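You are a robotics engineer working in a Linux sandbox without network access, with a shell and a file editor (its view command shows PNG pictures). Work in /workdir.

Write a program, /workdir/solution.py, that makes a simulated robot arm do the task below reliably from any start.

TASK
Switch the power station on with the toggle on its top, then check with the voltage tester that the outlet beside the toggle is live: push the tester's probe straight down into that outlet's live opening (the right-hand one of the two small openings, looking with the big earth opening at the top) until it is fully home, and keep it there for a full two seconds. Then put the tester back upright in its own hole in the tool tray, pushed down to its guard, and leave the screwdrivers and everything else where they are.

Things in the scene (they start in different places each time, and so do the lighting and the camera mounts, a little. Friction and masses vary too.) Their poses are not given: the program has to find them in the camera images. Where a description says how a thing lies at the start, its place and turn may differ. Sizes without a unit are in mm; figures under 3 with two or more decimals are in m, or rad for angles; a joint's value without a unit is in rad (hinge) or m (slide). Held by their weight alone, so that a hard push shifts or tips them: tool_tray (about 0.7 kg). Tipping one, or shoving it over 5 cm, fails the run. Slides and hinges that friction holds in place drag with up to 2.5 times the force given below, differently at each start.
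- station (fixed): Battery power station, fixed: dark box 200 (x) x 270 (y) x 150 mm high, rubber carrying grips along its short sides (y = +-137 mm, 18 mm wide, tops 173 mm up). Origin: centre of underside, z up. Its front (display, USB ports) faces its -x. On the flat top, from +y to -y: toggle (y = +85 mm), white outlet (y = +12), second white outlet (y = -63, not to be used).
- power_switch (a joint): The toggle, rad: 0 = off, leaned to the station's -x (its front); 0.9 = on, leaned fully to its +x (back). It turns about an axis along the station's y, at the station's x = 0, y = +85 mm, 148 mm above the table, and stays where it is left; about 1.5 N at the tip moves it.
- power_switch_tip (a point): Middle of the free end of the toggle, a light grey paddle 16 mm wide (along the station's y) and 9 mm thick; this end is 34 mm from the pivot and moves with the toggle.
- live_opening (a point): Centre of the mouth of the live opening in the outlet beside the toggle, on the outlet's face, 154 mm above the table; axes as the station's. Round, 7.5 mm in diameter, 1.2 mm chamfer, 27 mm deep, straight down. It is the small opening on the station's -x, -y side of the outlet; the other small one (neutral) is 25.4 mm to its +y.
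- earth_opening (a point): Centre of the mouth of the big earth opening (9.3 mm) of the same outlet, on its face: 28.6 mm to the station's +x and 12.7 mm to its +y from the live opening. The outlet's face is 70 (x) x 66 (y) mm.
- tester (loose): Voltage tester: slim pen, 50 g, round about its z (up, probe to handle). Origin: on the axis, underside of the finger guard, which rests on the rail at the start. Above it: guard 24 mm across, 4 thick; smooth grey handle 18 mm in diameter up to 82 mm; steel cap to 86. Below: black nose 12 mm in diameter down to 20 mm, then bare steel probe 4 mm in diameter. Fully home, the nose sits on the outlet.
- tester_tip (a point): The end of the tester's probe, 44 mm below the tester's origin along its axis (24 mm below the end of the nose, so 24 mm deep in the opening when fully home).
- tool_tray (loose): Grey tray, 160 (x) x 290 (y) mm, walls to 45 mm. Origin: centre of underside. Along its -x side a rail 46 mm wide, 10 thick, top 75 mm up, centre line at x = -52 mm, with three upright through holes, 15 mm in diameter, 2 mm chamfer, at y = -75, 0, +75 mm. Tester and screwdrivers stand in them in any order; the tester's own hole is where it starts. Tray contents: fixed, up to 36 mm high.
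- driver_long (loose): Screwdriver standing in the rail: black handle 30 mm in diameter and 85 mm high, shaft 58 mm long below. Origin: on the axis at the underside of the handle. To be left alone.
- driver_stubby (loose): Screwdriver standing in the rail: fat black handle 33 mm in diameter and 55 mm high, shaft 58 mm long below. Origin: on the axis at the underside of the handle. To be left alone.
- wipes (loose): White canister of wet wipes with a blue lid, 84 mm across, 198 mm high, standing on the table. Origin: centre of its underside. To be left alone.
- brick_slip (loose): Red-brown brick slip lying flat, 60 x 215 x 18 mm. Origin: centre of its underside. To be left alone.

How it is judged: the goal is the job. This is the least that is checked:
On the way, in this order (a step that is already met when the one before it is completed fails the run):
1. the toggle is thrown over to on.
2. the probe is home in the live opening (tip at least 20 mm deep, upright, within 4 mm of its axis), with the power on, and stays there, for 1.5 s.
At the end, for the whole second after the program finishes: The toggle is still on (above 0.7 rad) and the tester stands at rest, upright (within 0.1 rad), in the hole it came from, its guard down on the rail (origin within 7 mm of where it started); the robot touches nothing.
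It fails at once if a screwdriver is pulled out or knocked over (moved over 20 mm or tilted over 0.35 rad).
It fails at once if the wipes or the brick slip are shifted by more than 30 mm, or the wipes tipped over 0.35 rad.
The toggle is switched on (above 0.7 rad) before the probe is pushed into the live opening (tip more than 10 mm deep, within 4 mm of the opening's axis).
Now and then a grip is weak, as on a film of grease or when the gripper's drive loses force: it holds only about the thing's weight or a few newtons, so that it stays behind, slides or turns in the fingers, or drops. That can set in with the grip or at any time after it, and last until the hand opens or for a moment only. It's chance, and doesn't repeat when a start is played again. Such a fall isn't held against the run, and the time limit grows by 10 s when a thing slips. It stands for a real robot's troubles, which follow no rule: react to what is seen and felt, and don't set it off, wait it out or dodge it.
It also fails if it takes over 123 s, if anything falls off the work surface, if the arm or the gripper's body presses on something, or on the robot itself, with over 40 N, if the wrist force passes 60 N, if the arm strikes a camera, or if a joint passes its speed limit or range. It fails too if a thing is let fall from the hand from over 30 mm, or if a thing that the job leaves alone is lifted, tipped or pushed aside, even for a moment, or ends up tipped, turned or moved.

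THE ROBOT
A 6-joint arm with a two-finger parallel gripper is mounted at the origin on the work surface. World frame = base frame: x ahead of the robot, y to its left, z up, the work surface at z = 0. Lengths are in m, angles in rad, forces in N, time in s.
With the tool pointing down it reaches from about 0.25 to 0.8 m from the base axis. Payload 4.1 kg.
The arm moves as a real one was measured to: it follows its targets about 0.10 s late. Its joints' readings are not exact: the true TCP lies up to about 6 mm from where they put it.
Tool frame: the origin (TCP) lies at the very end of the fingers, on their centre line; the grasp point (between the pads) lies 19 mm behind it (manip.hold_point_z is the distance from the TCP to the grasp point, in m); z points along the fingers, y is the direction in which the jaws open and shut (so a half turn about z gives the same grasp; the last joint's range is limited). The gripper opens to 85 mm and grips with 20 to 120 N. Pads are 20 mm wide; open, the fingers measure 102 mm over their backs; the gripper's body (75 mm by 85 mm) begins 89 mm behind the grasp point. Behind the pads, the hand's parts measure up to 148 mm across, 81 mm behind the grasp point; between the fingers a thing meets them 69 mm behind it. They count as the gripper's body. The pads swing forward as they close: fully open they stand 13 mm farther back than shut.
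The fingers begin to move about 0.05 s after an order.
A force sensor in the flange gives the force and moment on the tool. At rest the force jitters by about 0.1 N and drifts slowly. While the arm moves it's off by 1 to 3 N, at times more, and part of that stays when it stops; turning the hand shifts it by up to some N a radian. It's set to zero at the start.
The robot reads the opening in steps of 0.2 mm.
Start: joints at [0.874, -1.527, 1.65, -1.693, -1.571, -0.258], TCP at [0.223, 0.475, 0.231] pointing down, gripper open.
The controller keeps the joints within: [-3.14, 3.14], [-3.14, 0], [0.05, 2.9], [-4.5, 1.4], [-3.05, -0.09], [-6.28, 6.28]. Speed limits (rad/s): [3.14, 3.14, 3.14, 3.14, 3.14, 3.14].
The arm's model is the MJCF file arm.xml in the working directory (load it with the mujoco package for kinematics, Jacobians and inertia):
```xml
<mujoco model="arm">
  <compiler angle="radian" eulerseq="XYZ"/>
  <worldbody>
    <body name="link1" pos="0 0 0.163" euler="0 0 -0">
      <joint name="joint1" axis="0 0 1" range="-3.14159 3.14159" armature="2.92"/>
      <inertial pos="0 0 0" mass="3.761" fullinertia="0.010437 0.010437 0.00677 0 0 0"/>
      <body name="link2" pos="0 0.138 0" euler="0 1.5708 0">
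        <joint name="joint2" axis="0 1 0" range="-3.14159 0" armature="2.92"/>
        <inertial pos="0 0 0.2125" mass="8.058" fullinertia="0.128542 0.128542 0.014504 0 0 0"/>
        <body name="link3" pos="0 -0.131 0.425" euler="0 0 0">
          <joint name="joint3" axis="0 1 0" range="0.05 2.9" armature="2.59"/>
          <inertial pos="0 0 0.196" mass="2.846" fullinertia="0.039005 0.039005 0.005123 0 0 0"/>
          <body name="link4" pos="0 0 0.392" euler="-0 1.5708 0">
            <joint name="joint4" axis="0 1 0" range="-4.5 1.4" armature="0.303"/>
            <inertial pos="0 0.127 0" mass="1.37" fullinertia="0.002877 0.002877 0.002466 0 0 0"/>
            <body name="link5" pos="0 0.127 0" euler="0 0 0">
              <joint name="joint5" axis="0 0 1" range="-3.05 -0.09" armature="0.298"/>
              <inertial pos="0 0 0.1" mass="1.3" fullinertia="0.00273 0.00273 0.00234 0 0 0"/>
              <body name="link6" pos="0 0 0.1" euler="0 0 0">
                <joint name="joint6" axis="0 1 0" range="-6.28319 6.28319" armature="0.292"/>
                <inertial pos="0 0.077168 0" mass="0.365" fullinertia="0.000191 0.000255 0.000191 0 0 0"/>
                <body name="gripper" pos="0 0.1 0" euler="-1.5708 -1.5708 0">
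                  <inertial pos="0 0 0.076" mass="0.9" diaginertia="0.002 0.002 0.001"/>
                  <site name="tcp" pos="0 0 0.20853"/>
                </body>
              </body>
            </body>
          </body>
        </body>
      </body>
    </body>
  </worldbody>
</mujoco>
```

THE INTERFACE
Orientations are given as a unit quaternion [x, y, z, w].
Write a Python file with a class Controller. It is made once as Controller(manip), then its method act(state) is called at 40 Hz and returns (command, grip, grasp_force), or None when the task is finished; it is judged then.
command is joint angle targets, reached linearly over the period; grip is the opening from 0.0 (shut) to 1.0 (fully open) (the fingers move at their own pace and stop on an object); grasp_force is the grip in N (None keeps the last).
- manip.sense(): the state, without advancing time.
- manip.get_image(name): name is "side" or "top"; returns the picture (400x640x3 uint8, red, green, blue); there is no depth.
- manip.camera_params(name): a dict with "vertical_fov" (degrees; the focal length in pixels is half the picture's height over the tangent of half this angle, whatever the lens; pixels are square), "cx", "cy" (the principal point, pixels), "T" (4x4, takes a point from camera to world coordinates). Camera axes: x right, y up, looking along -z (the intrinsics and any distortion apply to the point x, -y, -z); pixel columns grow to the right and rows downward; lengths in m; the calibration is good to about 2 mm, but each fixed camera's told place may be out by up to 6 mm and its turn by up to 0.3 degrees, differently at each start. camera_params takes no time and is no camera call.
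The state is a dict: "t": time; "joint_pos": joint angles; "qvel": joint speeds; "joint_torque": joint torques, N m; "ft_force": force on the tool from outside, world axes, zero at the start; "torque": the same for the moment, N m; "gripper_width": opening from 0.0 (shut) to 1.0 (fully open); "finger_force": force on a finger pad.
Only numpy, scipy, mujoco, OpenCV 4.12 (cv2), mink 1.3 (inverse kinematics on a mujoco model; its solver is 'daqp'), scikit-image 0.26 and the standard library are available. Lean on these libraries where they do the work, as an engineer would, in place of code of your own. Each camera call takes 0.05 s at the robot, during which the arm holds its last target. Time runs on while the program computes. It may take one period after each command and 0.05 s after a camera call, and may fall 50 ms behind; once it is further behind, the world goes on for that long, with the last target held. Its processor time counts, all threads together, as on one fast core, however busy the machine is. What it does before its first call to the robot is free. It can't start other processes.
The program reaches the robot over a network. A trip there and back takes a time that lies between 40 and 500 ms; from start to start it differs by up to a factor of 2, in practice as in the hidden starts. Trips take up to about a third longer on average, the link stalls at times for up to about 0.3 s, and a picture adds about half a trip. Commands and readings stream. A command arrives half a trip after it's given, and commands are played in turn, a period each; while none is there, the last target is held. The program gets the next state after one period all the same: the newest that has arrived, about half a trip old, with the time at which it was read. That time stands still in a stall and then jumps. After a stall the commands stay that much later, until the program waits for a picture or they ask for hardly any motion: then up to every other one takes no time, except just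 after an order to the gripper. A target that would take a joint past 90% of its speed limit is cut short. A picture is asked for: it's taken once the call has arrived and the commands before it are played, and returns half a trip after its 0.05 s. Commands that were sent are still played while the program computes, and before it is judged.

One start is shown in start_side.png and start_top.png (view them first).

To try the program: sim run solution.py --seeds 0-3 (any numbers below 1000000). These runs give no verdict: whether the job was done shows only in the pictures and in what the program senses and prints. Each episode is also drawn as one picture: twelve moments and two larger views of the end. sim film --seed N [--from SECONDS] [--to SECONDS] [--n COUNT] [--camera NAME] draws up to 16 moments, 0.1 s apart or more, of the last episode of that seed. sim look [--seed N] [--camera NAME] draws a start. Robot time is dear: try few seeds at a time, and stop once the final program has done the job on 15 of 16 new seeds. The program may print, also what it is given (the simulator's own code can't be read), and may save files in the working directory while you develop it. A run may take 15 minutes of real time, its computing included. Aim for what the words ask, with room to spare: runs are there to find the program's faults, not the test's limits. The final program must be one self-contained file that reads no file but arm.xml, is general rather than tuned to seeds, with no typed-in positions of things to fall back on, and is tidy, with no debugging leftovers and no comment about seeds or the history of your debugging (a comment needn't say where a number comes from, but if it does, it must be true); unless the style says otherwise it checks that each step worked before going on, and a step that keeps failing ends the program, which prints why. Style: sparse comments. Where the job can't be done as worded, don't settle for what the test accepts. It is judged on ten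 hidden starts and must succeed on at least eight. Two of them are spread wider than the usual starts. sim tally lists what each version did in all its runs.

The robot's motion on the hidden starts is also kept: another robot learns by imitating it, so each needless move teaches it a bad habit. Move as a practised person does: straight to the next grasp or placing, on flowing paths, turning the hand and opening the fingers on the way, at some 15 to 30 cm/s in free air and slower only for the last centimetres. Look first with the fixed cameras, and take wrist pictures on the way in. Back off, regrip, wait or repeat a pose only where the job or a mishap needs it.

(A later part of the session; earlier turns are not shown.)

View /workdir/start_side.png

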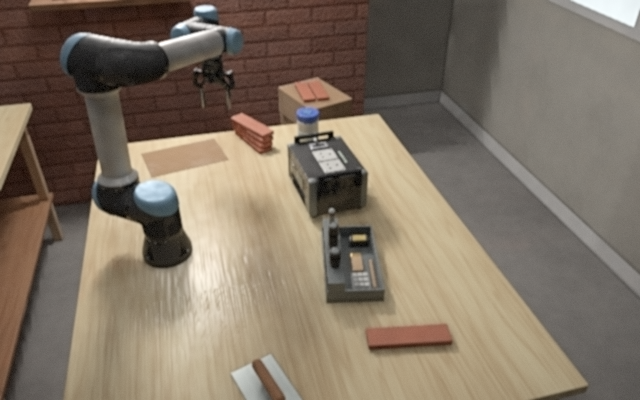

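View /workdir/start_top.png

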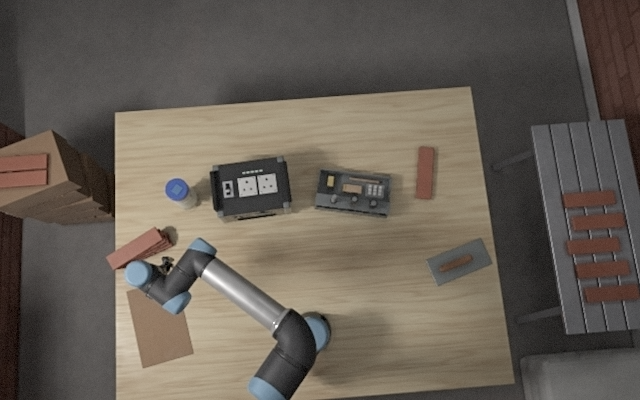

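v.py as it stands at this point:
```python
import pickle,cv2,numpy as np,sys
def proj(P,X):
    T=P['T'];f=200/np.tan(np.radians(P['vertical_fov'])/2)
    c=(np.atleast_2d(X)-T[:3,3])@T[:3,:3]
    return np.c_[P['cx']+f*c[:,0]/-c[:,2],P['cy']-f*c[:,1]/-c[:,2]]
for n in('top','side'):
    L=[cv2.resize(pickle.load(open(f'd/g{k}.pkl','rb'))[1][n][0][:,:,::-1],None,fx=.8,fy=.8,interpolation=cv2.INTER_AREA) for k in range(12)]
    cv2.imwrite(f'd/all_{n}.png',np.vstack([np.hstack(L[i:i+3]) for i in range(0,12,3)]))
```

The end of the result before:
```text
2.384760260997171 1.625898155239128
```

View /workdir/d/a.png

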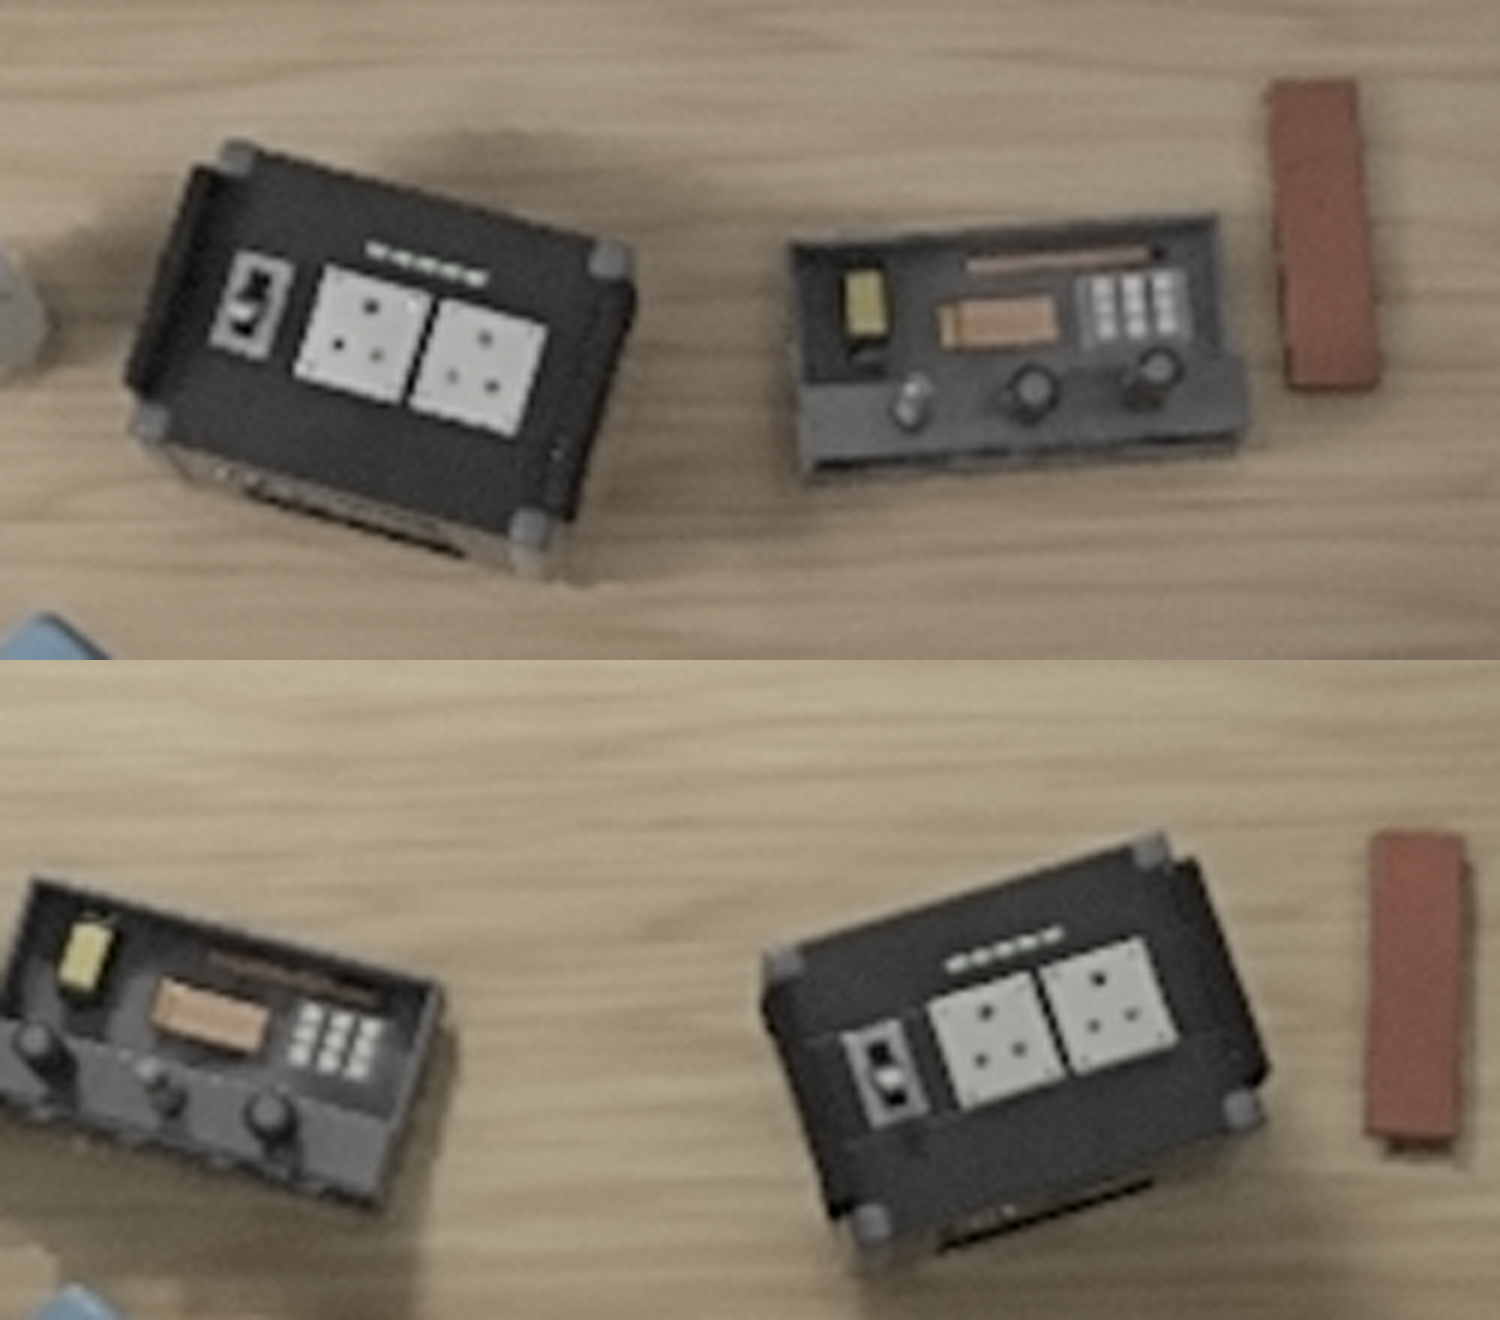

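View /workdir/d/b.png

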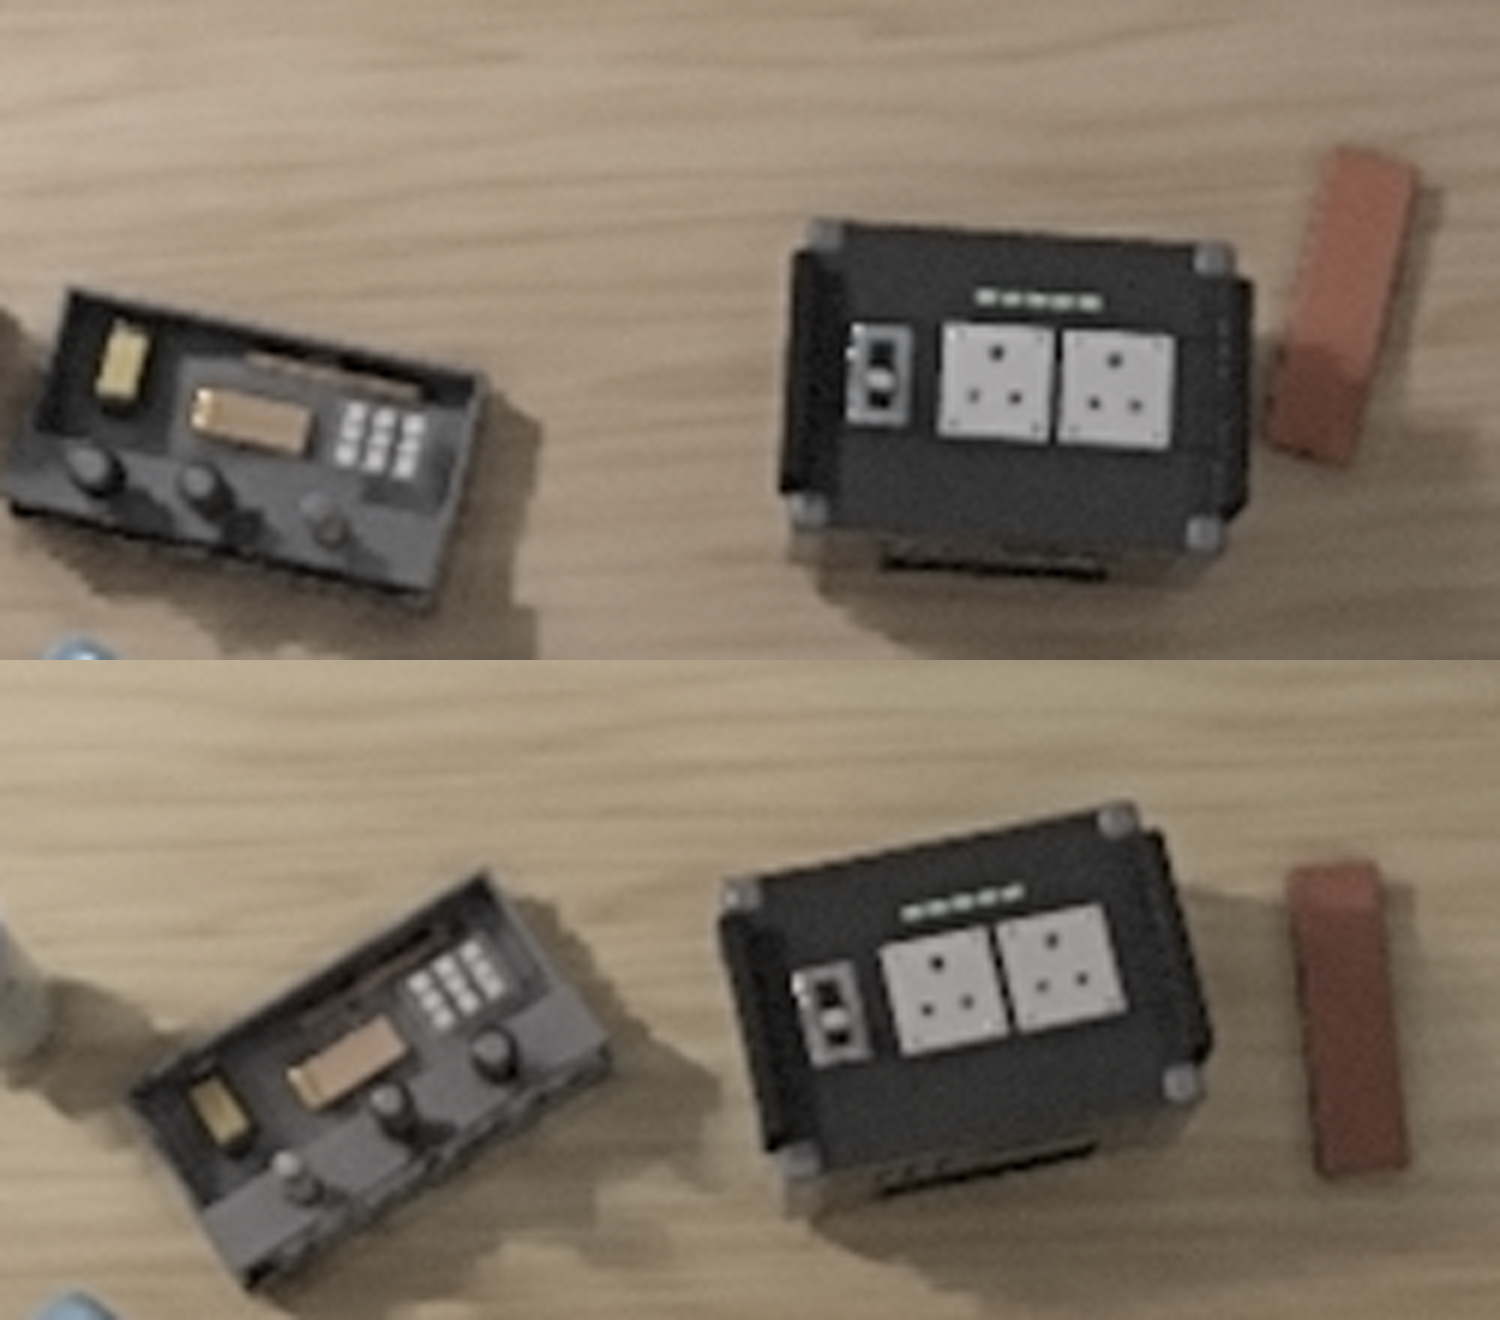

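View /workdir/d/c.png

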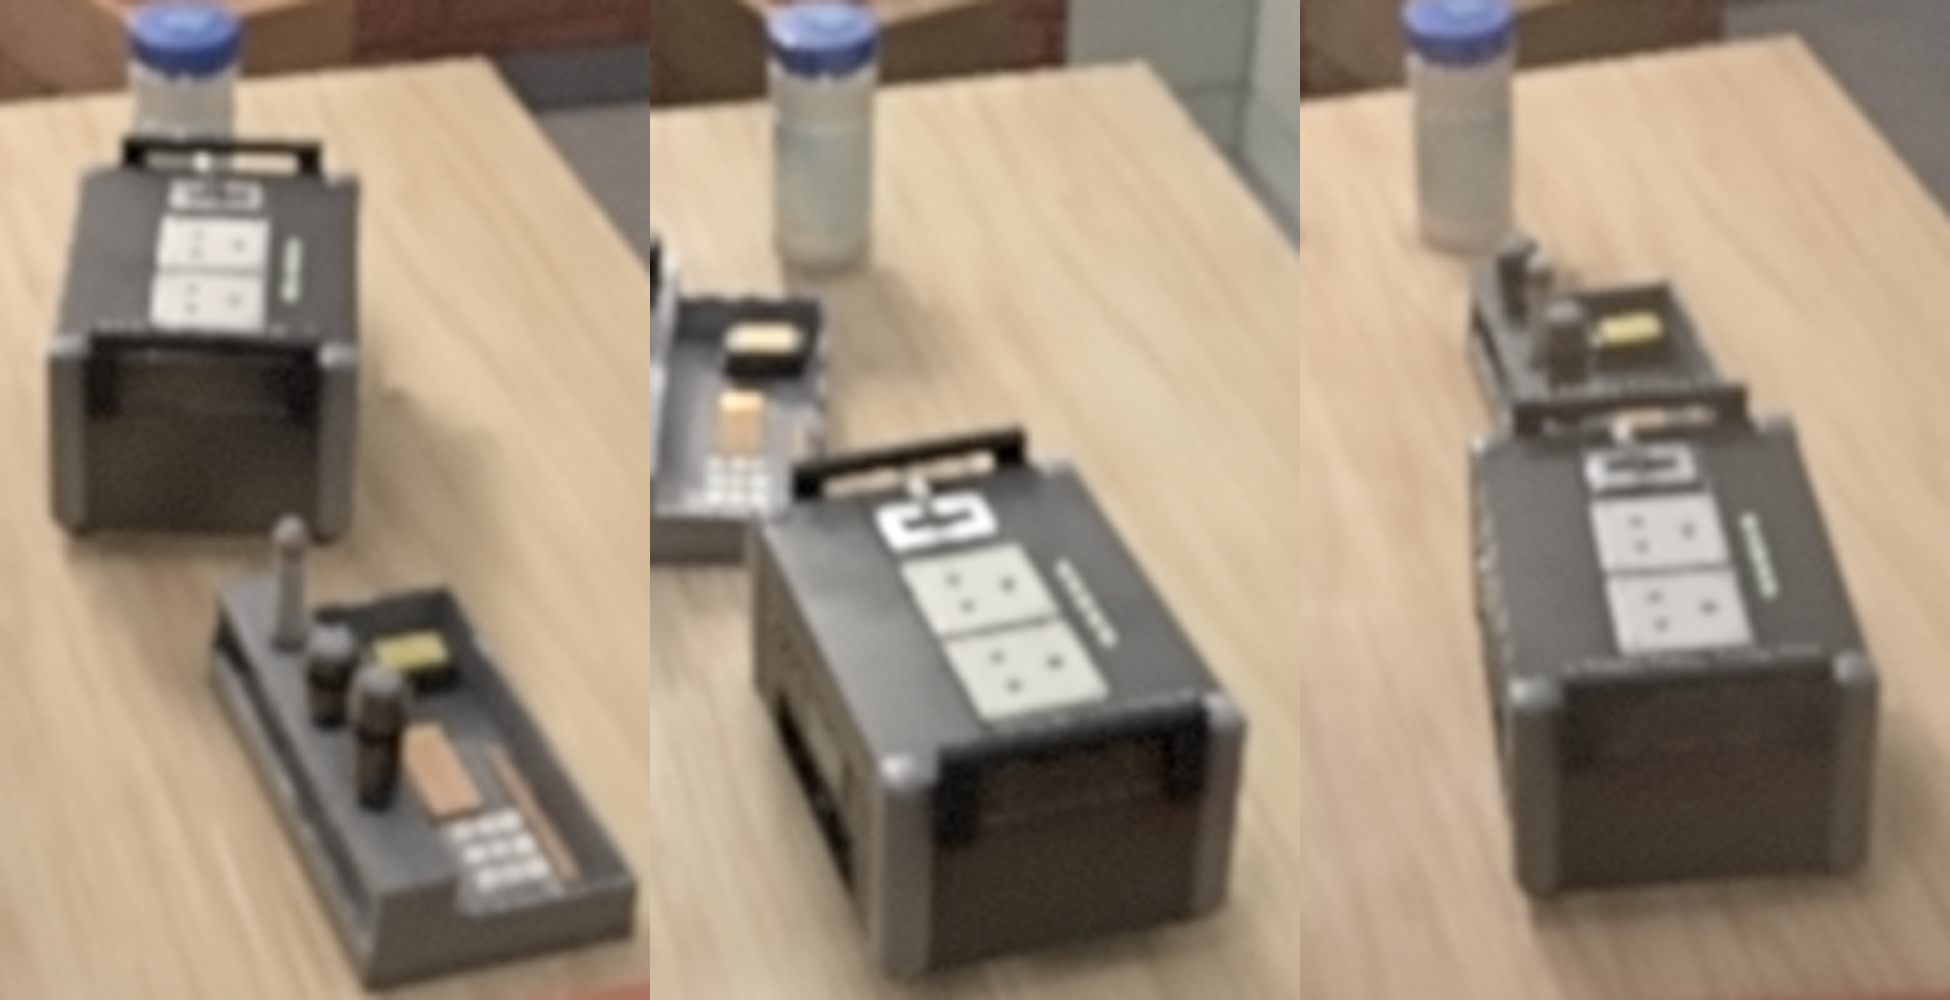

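```bash
cd /workdir; cat > avg.py <<'E'
import pickle,cv2,numpy as np
from scipy.optimize import minimize
from v import proj
def rect(P,im,pose,z,hx,hy,res):
    xs=np.arange(hx,-hx-1e-9,-res);ys=np.arange(hy,-hy-1e-9,-res)
    X,Y=np.meshgrid(xs,ys,indexing='ij');c,s=np.cos(pose[2]),np.sin(pose[2])
    uv=proj(P,np.c_[(pose[0]+c*X-s*Y).ravel(),(pose[1]+s*X+c*Y).ravel(),np.full(X.size,z)]).astype('f4').reshape(*X.shape,2)
    return cv2.remap(im,uv,None,cv2.INTER_CUBIC)
def tmpl(rs,bg,hx,hy,res):
    xs=np.arange(hx,-hx-1e-9,-res);ys=np.arange(hy,-hy-1e-9,-res)
    X,Y=np.meshgrid(xs,ys,indexing='ij');T=np.zeros(X.shape+(3,),'f4')+np.float32(bg)
    for x,y,a,b,c in rs:
        m=(np.clip((a*1e-3-abs(X-x*1e-3))/res+.5,0,1)*np.clip((b*1e-3-abs(Y-y*1e-3))/res+.5,0,1))[...,None]
        T=T*(1-m)+m*np.float32(c)
    return cv2.GaussianBlur(T.astype('f4'),(0,0),.0025/res)
def search(P,im,T,z,res=.004):
    best=(-1,)
    for a in np.radians(np.arange(-60,61,5)):
        R=rect(P,im,(.55,0,a),z,.6,.6,res);m=cv2.matchTemplate(R,T,cv2.TM_CCOEFF_NORMED)
        _,v,_,l=cv2.minMaxLoc(m);x=.6-(l[1]+(T.shape[0]-1)/2)*res;y=.6-(l[0]+(T.shape[1]-1)/2)*res
        if v>best[0]:best=(v,np.array([.55+np.cos(a)*x-np.sin(a)*y,np.sin(a)*x+np.cos(a)*y,a]))
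    return best
def ref(P,im,T,p,z,hx,hy,res):
    f=lambda d:-cv2.matchTemplate(rect(P,im,p+d*[.001,.001,.01],z,hx,hy,res),T,cv2.TM_CCOEFF_NORMED)[0,0]
    r=minimize(f,np.zeros(3),method='Nelder-Mead',options=dict(initial_simplex=np.r_[np.zeros((1,3)),np.eye(3)*4],xatol=.02))
    return -r.fun,p+r.x*[.001,.001,.01]
if __name__=='__main__':
    S=[(0,12,35,33,[180]*3),(0,-63,35,33,[180]*3),(0,85,30,18,[120]*3),(0,85,18,8,[60]*3)]
    Tr=[(0,0,80,145,[60]*3),(-45,0,23,145,[95]*3),(35,95,21,12,[160,155,80]),(15,5,15,38,[180,140,100]),(15,-85,22,30,[150]*3)]
    A=[];B=[];C=[];out=[]
    for k in range(14):
        P,I,_=pickle.load(open(f'd/g{k}.pkl','rb'));im=np.mean(I['top'],0).astype('f4');si=np.mean(I['side'],0).astype('f4')
        v,p=search(P['top'],im,tmpl(S,50,.08,.12,.004),.154)
        T=tmpl(S[:2],50,.044,.104,.002);T=tmpl(S,50,.044,.104,.002)
        v,p=ref(P['top'],im,T,p,.154,.044,.104,.002);v2,p2=ref(P['side'],si,T,p,.154,.044,.104,.002)
        A.append(rect(P['top'],im,p,.154,.12,.16,.0004));C.append(rect(P['side'],si,p2,.154,.12,.16,.0004))
        T=tmpl(Tr,[165,150,120],.1,.16,.004)
        v3,q=search(P['top'],im,T,.04);v3,q=ref(P['top'],im,T,q,.04,.1,.16,.004)
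        B.append(rect(P['top'],im,q,.04,.12,.16,.0004));out.append((p,p2,q))
        print(k,np.round([v,v2,v3],2),p.round(3),((p2-p)*1e3).round(1),q.round(3))
    pickle.dump(out,open('d/poses.pkl','wb'))
    cv2.imwrite('d/a.png',np.vstack([np.hstack([np.mean(A,0),np.mean(C,0)]),np.hstack([np.mean(B,0),B[0]])])[:,:,::-1]*1.2)
E
python avg.py
```

View /workdir/d/a.png

```text
0 [0.94 0.92 0.73] [ 0.556  0.188 -0.292] [-8.3 -2.3  6.9] [ 0.574 -0.218  0.062]
1 [0.93 0.93 0.64] [ 0.517 -0.193  0.269] [  8.  -19.3  -3.5] [ 0.558  0.336 -0.289]
2 [0.93 0.83 0.66] [ 0.509 -0.21   0.048] [-1.  -3.1  7.1] [ 0.437  0.209 -0.246]
3 [0.94 0.63 0.77] [ 0.529  0.188 -0.248] [1.7 7.3 2.5] [ 0.589 -0.21  -0.266]
4 [0.93 0.85 0.77] [ 0.572  0.203 -0.256] [-3.4 -6.6 10.5] [ 0.585 -0.209 -0.401]
5 [0.93 0.84 0.56] [ 0.502 -0.207 -0.132] [1.8 6.9 3.7] [ 0.52   0.29  -0.268]
6 [0.92 0.91 0.74] [ 0.541  0.189 -0.073] [8.5 9.1 0.2] [ 0.673 -0.227 -0.241]
7 [0.92 0.9  0.68] [0.525 0.223 0.172] [-2.3 -8.6  6.8] [ 0.47  -0.246 -0.221]
8 [0.94 0.93 0.74] [ 0.528 -0.178 -0.164] [-8.5  4.   5.5] [ 0.6    0.152 -0.038]
9 [0.93 0.57 0.6 ] [ 0.565 -0.174  0.165] [-13.6   4.6  33.8] [0.547 0.218 0.546]
10 [0.94 0.92 0.78] [ 0.576  0.187 -0.214] [-5.6  9.8 10.6] [ 0.482 -0.3   -0.25 ]
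11 [0.93 0.93 0.67] [ 0.527 -0.211 -0.194] [-4.7 -1.3  4.2] [ 0.433  0.295 -0.424]
12 [0.93 0.67 0.74] [ 0.501  0.199 -0.28 ] [ 9.4 10.8  7.8] [ 0.485 -0.259 -0.224]
13 [0.93 0.65 0.55] [ 0.52  -0.167 -0.143] [-16.5  -7.2   9.8] [ 0.622  0.218 -0.139]
[ WARN:0@17.266] global loadsave.cpp:1063 imwrite_ Unsupported depth image for selected encoder is fallbacked to CV_8U.
```

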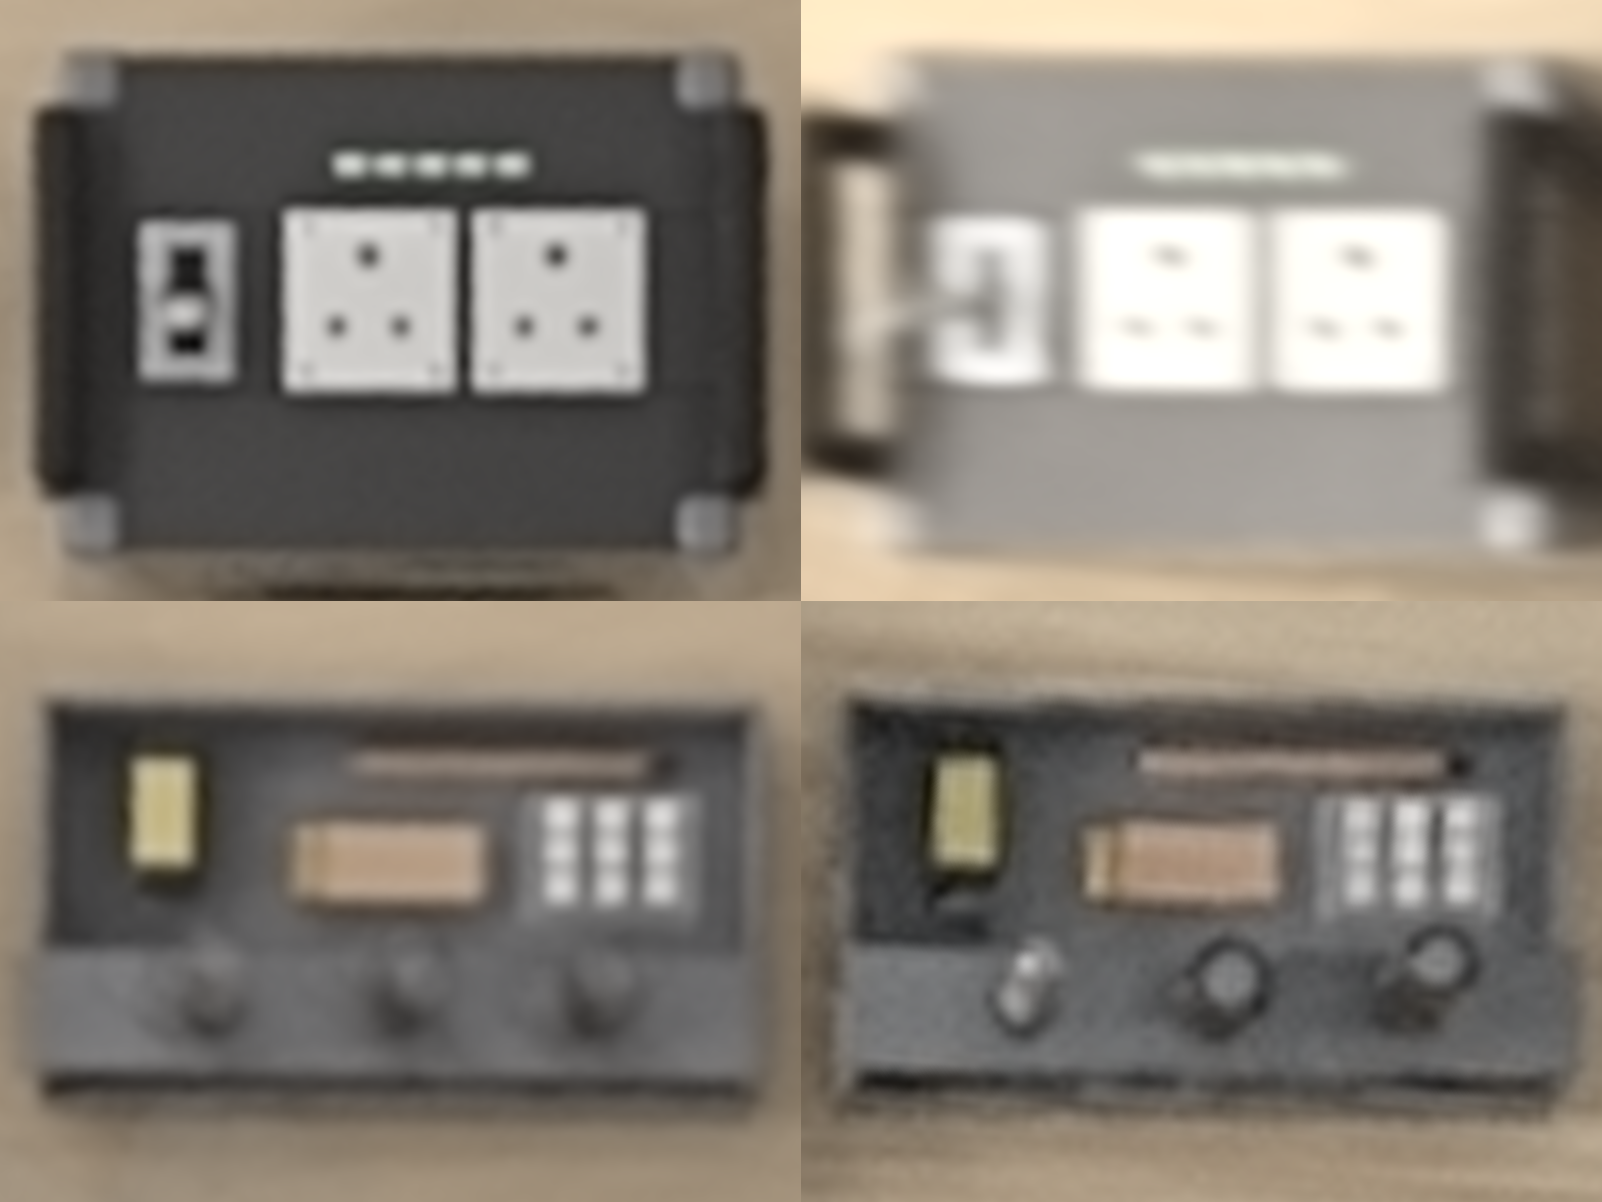

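```bash
cd /workdir; cat > ex1.py <<'E'
import numpy as np, pickle, glob, mujoco, mink
from scipy.spatial.transform import Rotation as Rot
def down(a):
    c,s=np.cos(a),np.sin(a); return np.array([[c,s,0],[s,-c,0],[0,0,-1.]])
class Controller:
    def __init__(s, m):
        s.m=m; s.mod=mujoco.MjModel.from_xml_path('arm.xml'); s.cfg=mink.Configuration(s.mod); s.c2=mink.Configuration(s.mod)
        s.task=mink.FrameTask('tcp','site',1,1)
        s.P={n:m.camera_params(n) for n in('side','top')}
        for k in range(14):
            if np.allclose(pickle.load(open(f'd/g{k}.pkl','rb'))[0]['top']['T'],s.P['top']['T']): s.k=k
        s.S=pickle.load(open('d/poses.pkl','rb'))[s.k][0]
        s.st=m.sense(); s.cfg.update(s.st['joint_pos']); s.p,R=s.fk(s.st['joint_pos']); s.a=np.arctan2(R[1,0],R[0,0]); print(s.p,R,s.a)
        s.g=1.; s.log=[]; s.pics=[]; s.gen=s.run()
    def fk(s,q):
        s.c2.update(q); T=s.c2.get_transform_frame_to_world('tcp','site').as_matrix(); return T[:3,3],T[:3,:3]
    def ik(s):
        T=np.eye(4);T[:3,:3]=down(s.a);T[:3,3]=s.p; s.task.set_target(mink.SE3.from_matrix(T))
        for _ in range(2): s.cfg.integrate_inplace(mink.solve_ik(s.cfg,[s.task],1,'daqp',1e-9),1)
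        return s.cfg.q
    def act(s,st):
        s.st=st
        try: next(s.gen)
        except StopIteration:
            pickle.dump((s.P,s.S,s.log,s.pics),open(f'd/e{s.k}.pkl','wb')); return None
        s.log.append(np.r_[st['t'],s.p,s.fk(st['joint_pos'])[0],st['ft_force'],st['torque'],st['gripper_width'],st['finger_force']])
        return s.ik(),s.g,20
    def W(s,x,y,z):
        c,n=np.cos(s.S[2]),np.sin(s.S[2]); return np.array([s.S[0]+c*x-n*y,s.S[1]+n*x+c*y,z])
    def go(s,p,a,T):
        p0,a0=s.p,s.a
        for u in np.linspace(0,1,int(T*40))[1:]:
            u=u**3*(10-15*u+6*u*u); s.p=p0+u*(p-p0); s.a=a0+u*(a-a0); yield
    def wait(s,T):
        for _ in range(int(T*40)): yield
    def pic(s):
        yield from s.wait(.2)
        s.pics.append(({n:s.m.get_image(n) for n in s.P},s.m.sense()))
    def push(s,v,d,F):
        yield from s.wait(.6); f0=s.st['ft_force'];p0=s.p
        while np.linalg.norm(s.p-p0)<d and np.linalg.norm(s.st['ft_force']-f0)<F:
            s.p=s.p+v/40; yield
        yield from s.wait(.8)
    def run(s):
        yield from s.pic()
        a=s.S[2]+np.pi*np.round((s.a-s.S[2])/np.pi); print(a)
        yield from s.go(s.p+[0,0,.06],s.a,.7)
        s.g=.6
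        yield from s.go(s.W(-.05,.085,.29),a,2.5)
        yield from s.go(s.W(-.05,.085,.22),a,.7)
        yield from s.pic()
        s.g=0
        yield from s.go(s.W(-.05,.085,.168),a,1)
        yield from s.pic()
        yield from s.push(s.W(.008,0,0)-s.W(0,0,0),.075,8)
        yield from s.go(s.p+s.W(-.01,0,0)-s.W(0,0,0),a,.5)
        yield from s.go(s.p+[0,0,.04],a,.6)
        yield from s.pic()
        yield from s.go(s.W(-.06,0,.2),a,1)
        yield from s.go(s.W(-.06,0,.16),a,1)
        yield from s.push(np.array([0,0,-.003]),.02,3)
        yield from s.go(s.W(-.06,0,.22),a,1)
        s.g=.6
        yield from s.go(s.W(0,0,.22),a-np.pi/2,1.5)
        yield from s.pic()
E
sim run ex1.py --seeds 0-1
cat > pl.py <<'E'
import numpy as np,cv2
def plot(series,fn,w=1600,h=220):
    out=[]
    for name,t,Y in series:
        Y=np.array(Y).reshape(len(t),-1);im=np.full((h,w,3),255,'u1');lo,hi=Y.min(),Y.max()+1e-9
        X=lambda t_:(t_-t[0])/(t[-1]-t[0])*(w-1)
        for s in range(int(t[0])+1,int(t[-1])+1):
            cv2.line(im,(int(X(s)),0),(int(X(s)),h),(230,)*3);cv2.putText(im,str(s),(int(X(s)),h-3),0,.35,(0,0,0))
        y0=int(h-10-(0-lo)/(hi-lo)*(h-20));cv2.line(im,(0,y0),(w,y0),(200,)*3)
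        for y,c in zip(Y.T,[(0,0,255),(0,160,0),(255,0,0),(0,0,0)]):
            cv2.polylines(im,[np.c_[X(t),h-10-(y-lo)/(hi-lo)*(h-20)].astype('i4')],False,c)
        cv2.putText(im,f'{name} [{lo:.3f},{hi:.3f}]',(5,15),0,.5,(0,0,0));out.append(im)
    cv2.imwrite(fn,np.vstack(out))
E
cat > v3.py <<'E'
import pickle,numpy as np,cv2
from pl import plot
from v import proj
R=[];S_=[];T_=[]
for k in (0,1):
    P,S,L,pics=pickle.load(open(f'd/e{k}.pkl','rb'));L=np.array(L);t=L[:,0]
    R+=[('pos',t,L[:,4:7]-L[0,4:7]),('F',t,L[:,7:10]),('M',t,L[:,10:13])]
    u,v=proj(P['side'],[*S[:2],.22])[0].astype(int)
    S_.append(np.hstack([cv2.resize(p[0]['side'][v-70:v+60,u-45:u+45,::-1],None,fx=5,fy=5,interpolation=cv2.INTER_CUBIC) for p in pics[1:]]))
    u,v=proj(P['top'],[*S[:2],.3])[0].astype(int)
    T_.append(np.hstack([cv2.resize(p[0]['top'][v-60:v+70,u-70:u+80,::-1],None,fx=3,fy=3,interpolation=cv2.INTER_CUBIC) for p in pics[1:]]))
plot(R,'d/a.png');cv2.imwrite('d/b.png',np.vstack(S_));cv2.imwrite('d/c.png',np.vstack(T_))
E
sed -i 's/^for n in(.top.,.side.):/for n in (("top","side") if __name__=="__main__" else ()):/' v.py; python v3.py
```

View /workdir/d/a.png

View /workdir/d/b.png

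View /workdir/d/c.png

```text
seed 0: ran (26.03 s)
  peaks (forces smoothed over 0.04 s; joint_speed as a share of its limit): {'wrist_N': 20.99, 'joint_speed': 0.61}
  printed:
    [0.22304118 0.47523061 0.23113577] [[ 4.24817831e-01  9.05278854e-01 -8.86434294e-05]
     [ 9.05278847e-01 -4.24817839e-01 -1.17157265e-04]
     [-1.43717305e-04 -3.04765265e-05 -9.99999989e-01]] 1.1320356759302739
    -0.29193142510012243
seed 1: ran (27.86 s)
  peaks (forces smoothed over 0.04 s; joint_speed as a share of its limit): {'wrist_N': 25.32, 'joint_speed': 0.66}
  printed:
    [0.22304097 0.47525511 0.23114359] [[ 4.24861287e-01  9.05258461e-01 -7.47365178e-05]
     [ 9.05258458e-01 -4.24861292e-01 -8.18513768e-05]
     [-1.05849305e-04 -3.28803836e-05 -9.99999994e-01]] 1.131987674674749
    0.26872215474073763
seed 0 drawn, picture: /workdir/pics/film_16_0.png
seed 1 drawn, picture: /workdir/pics/film_16_1.png
2 run
```

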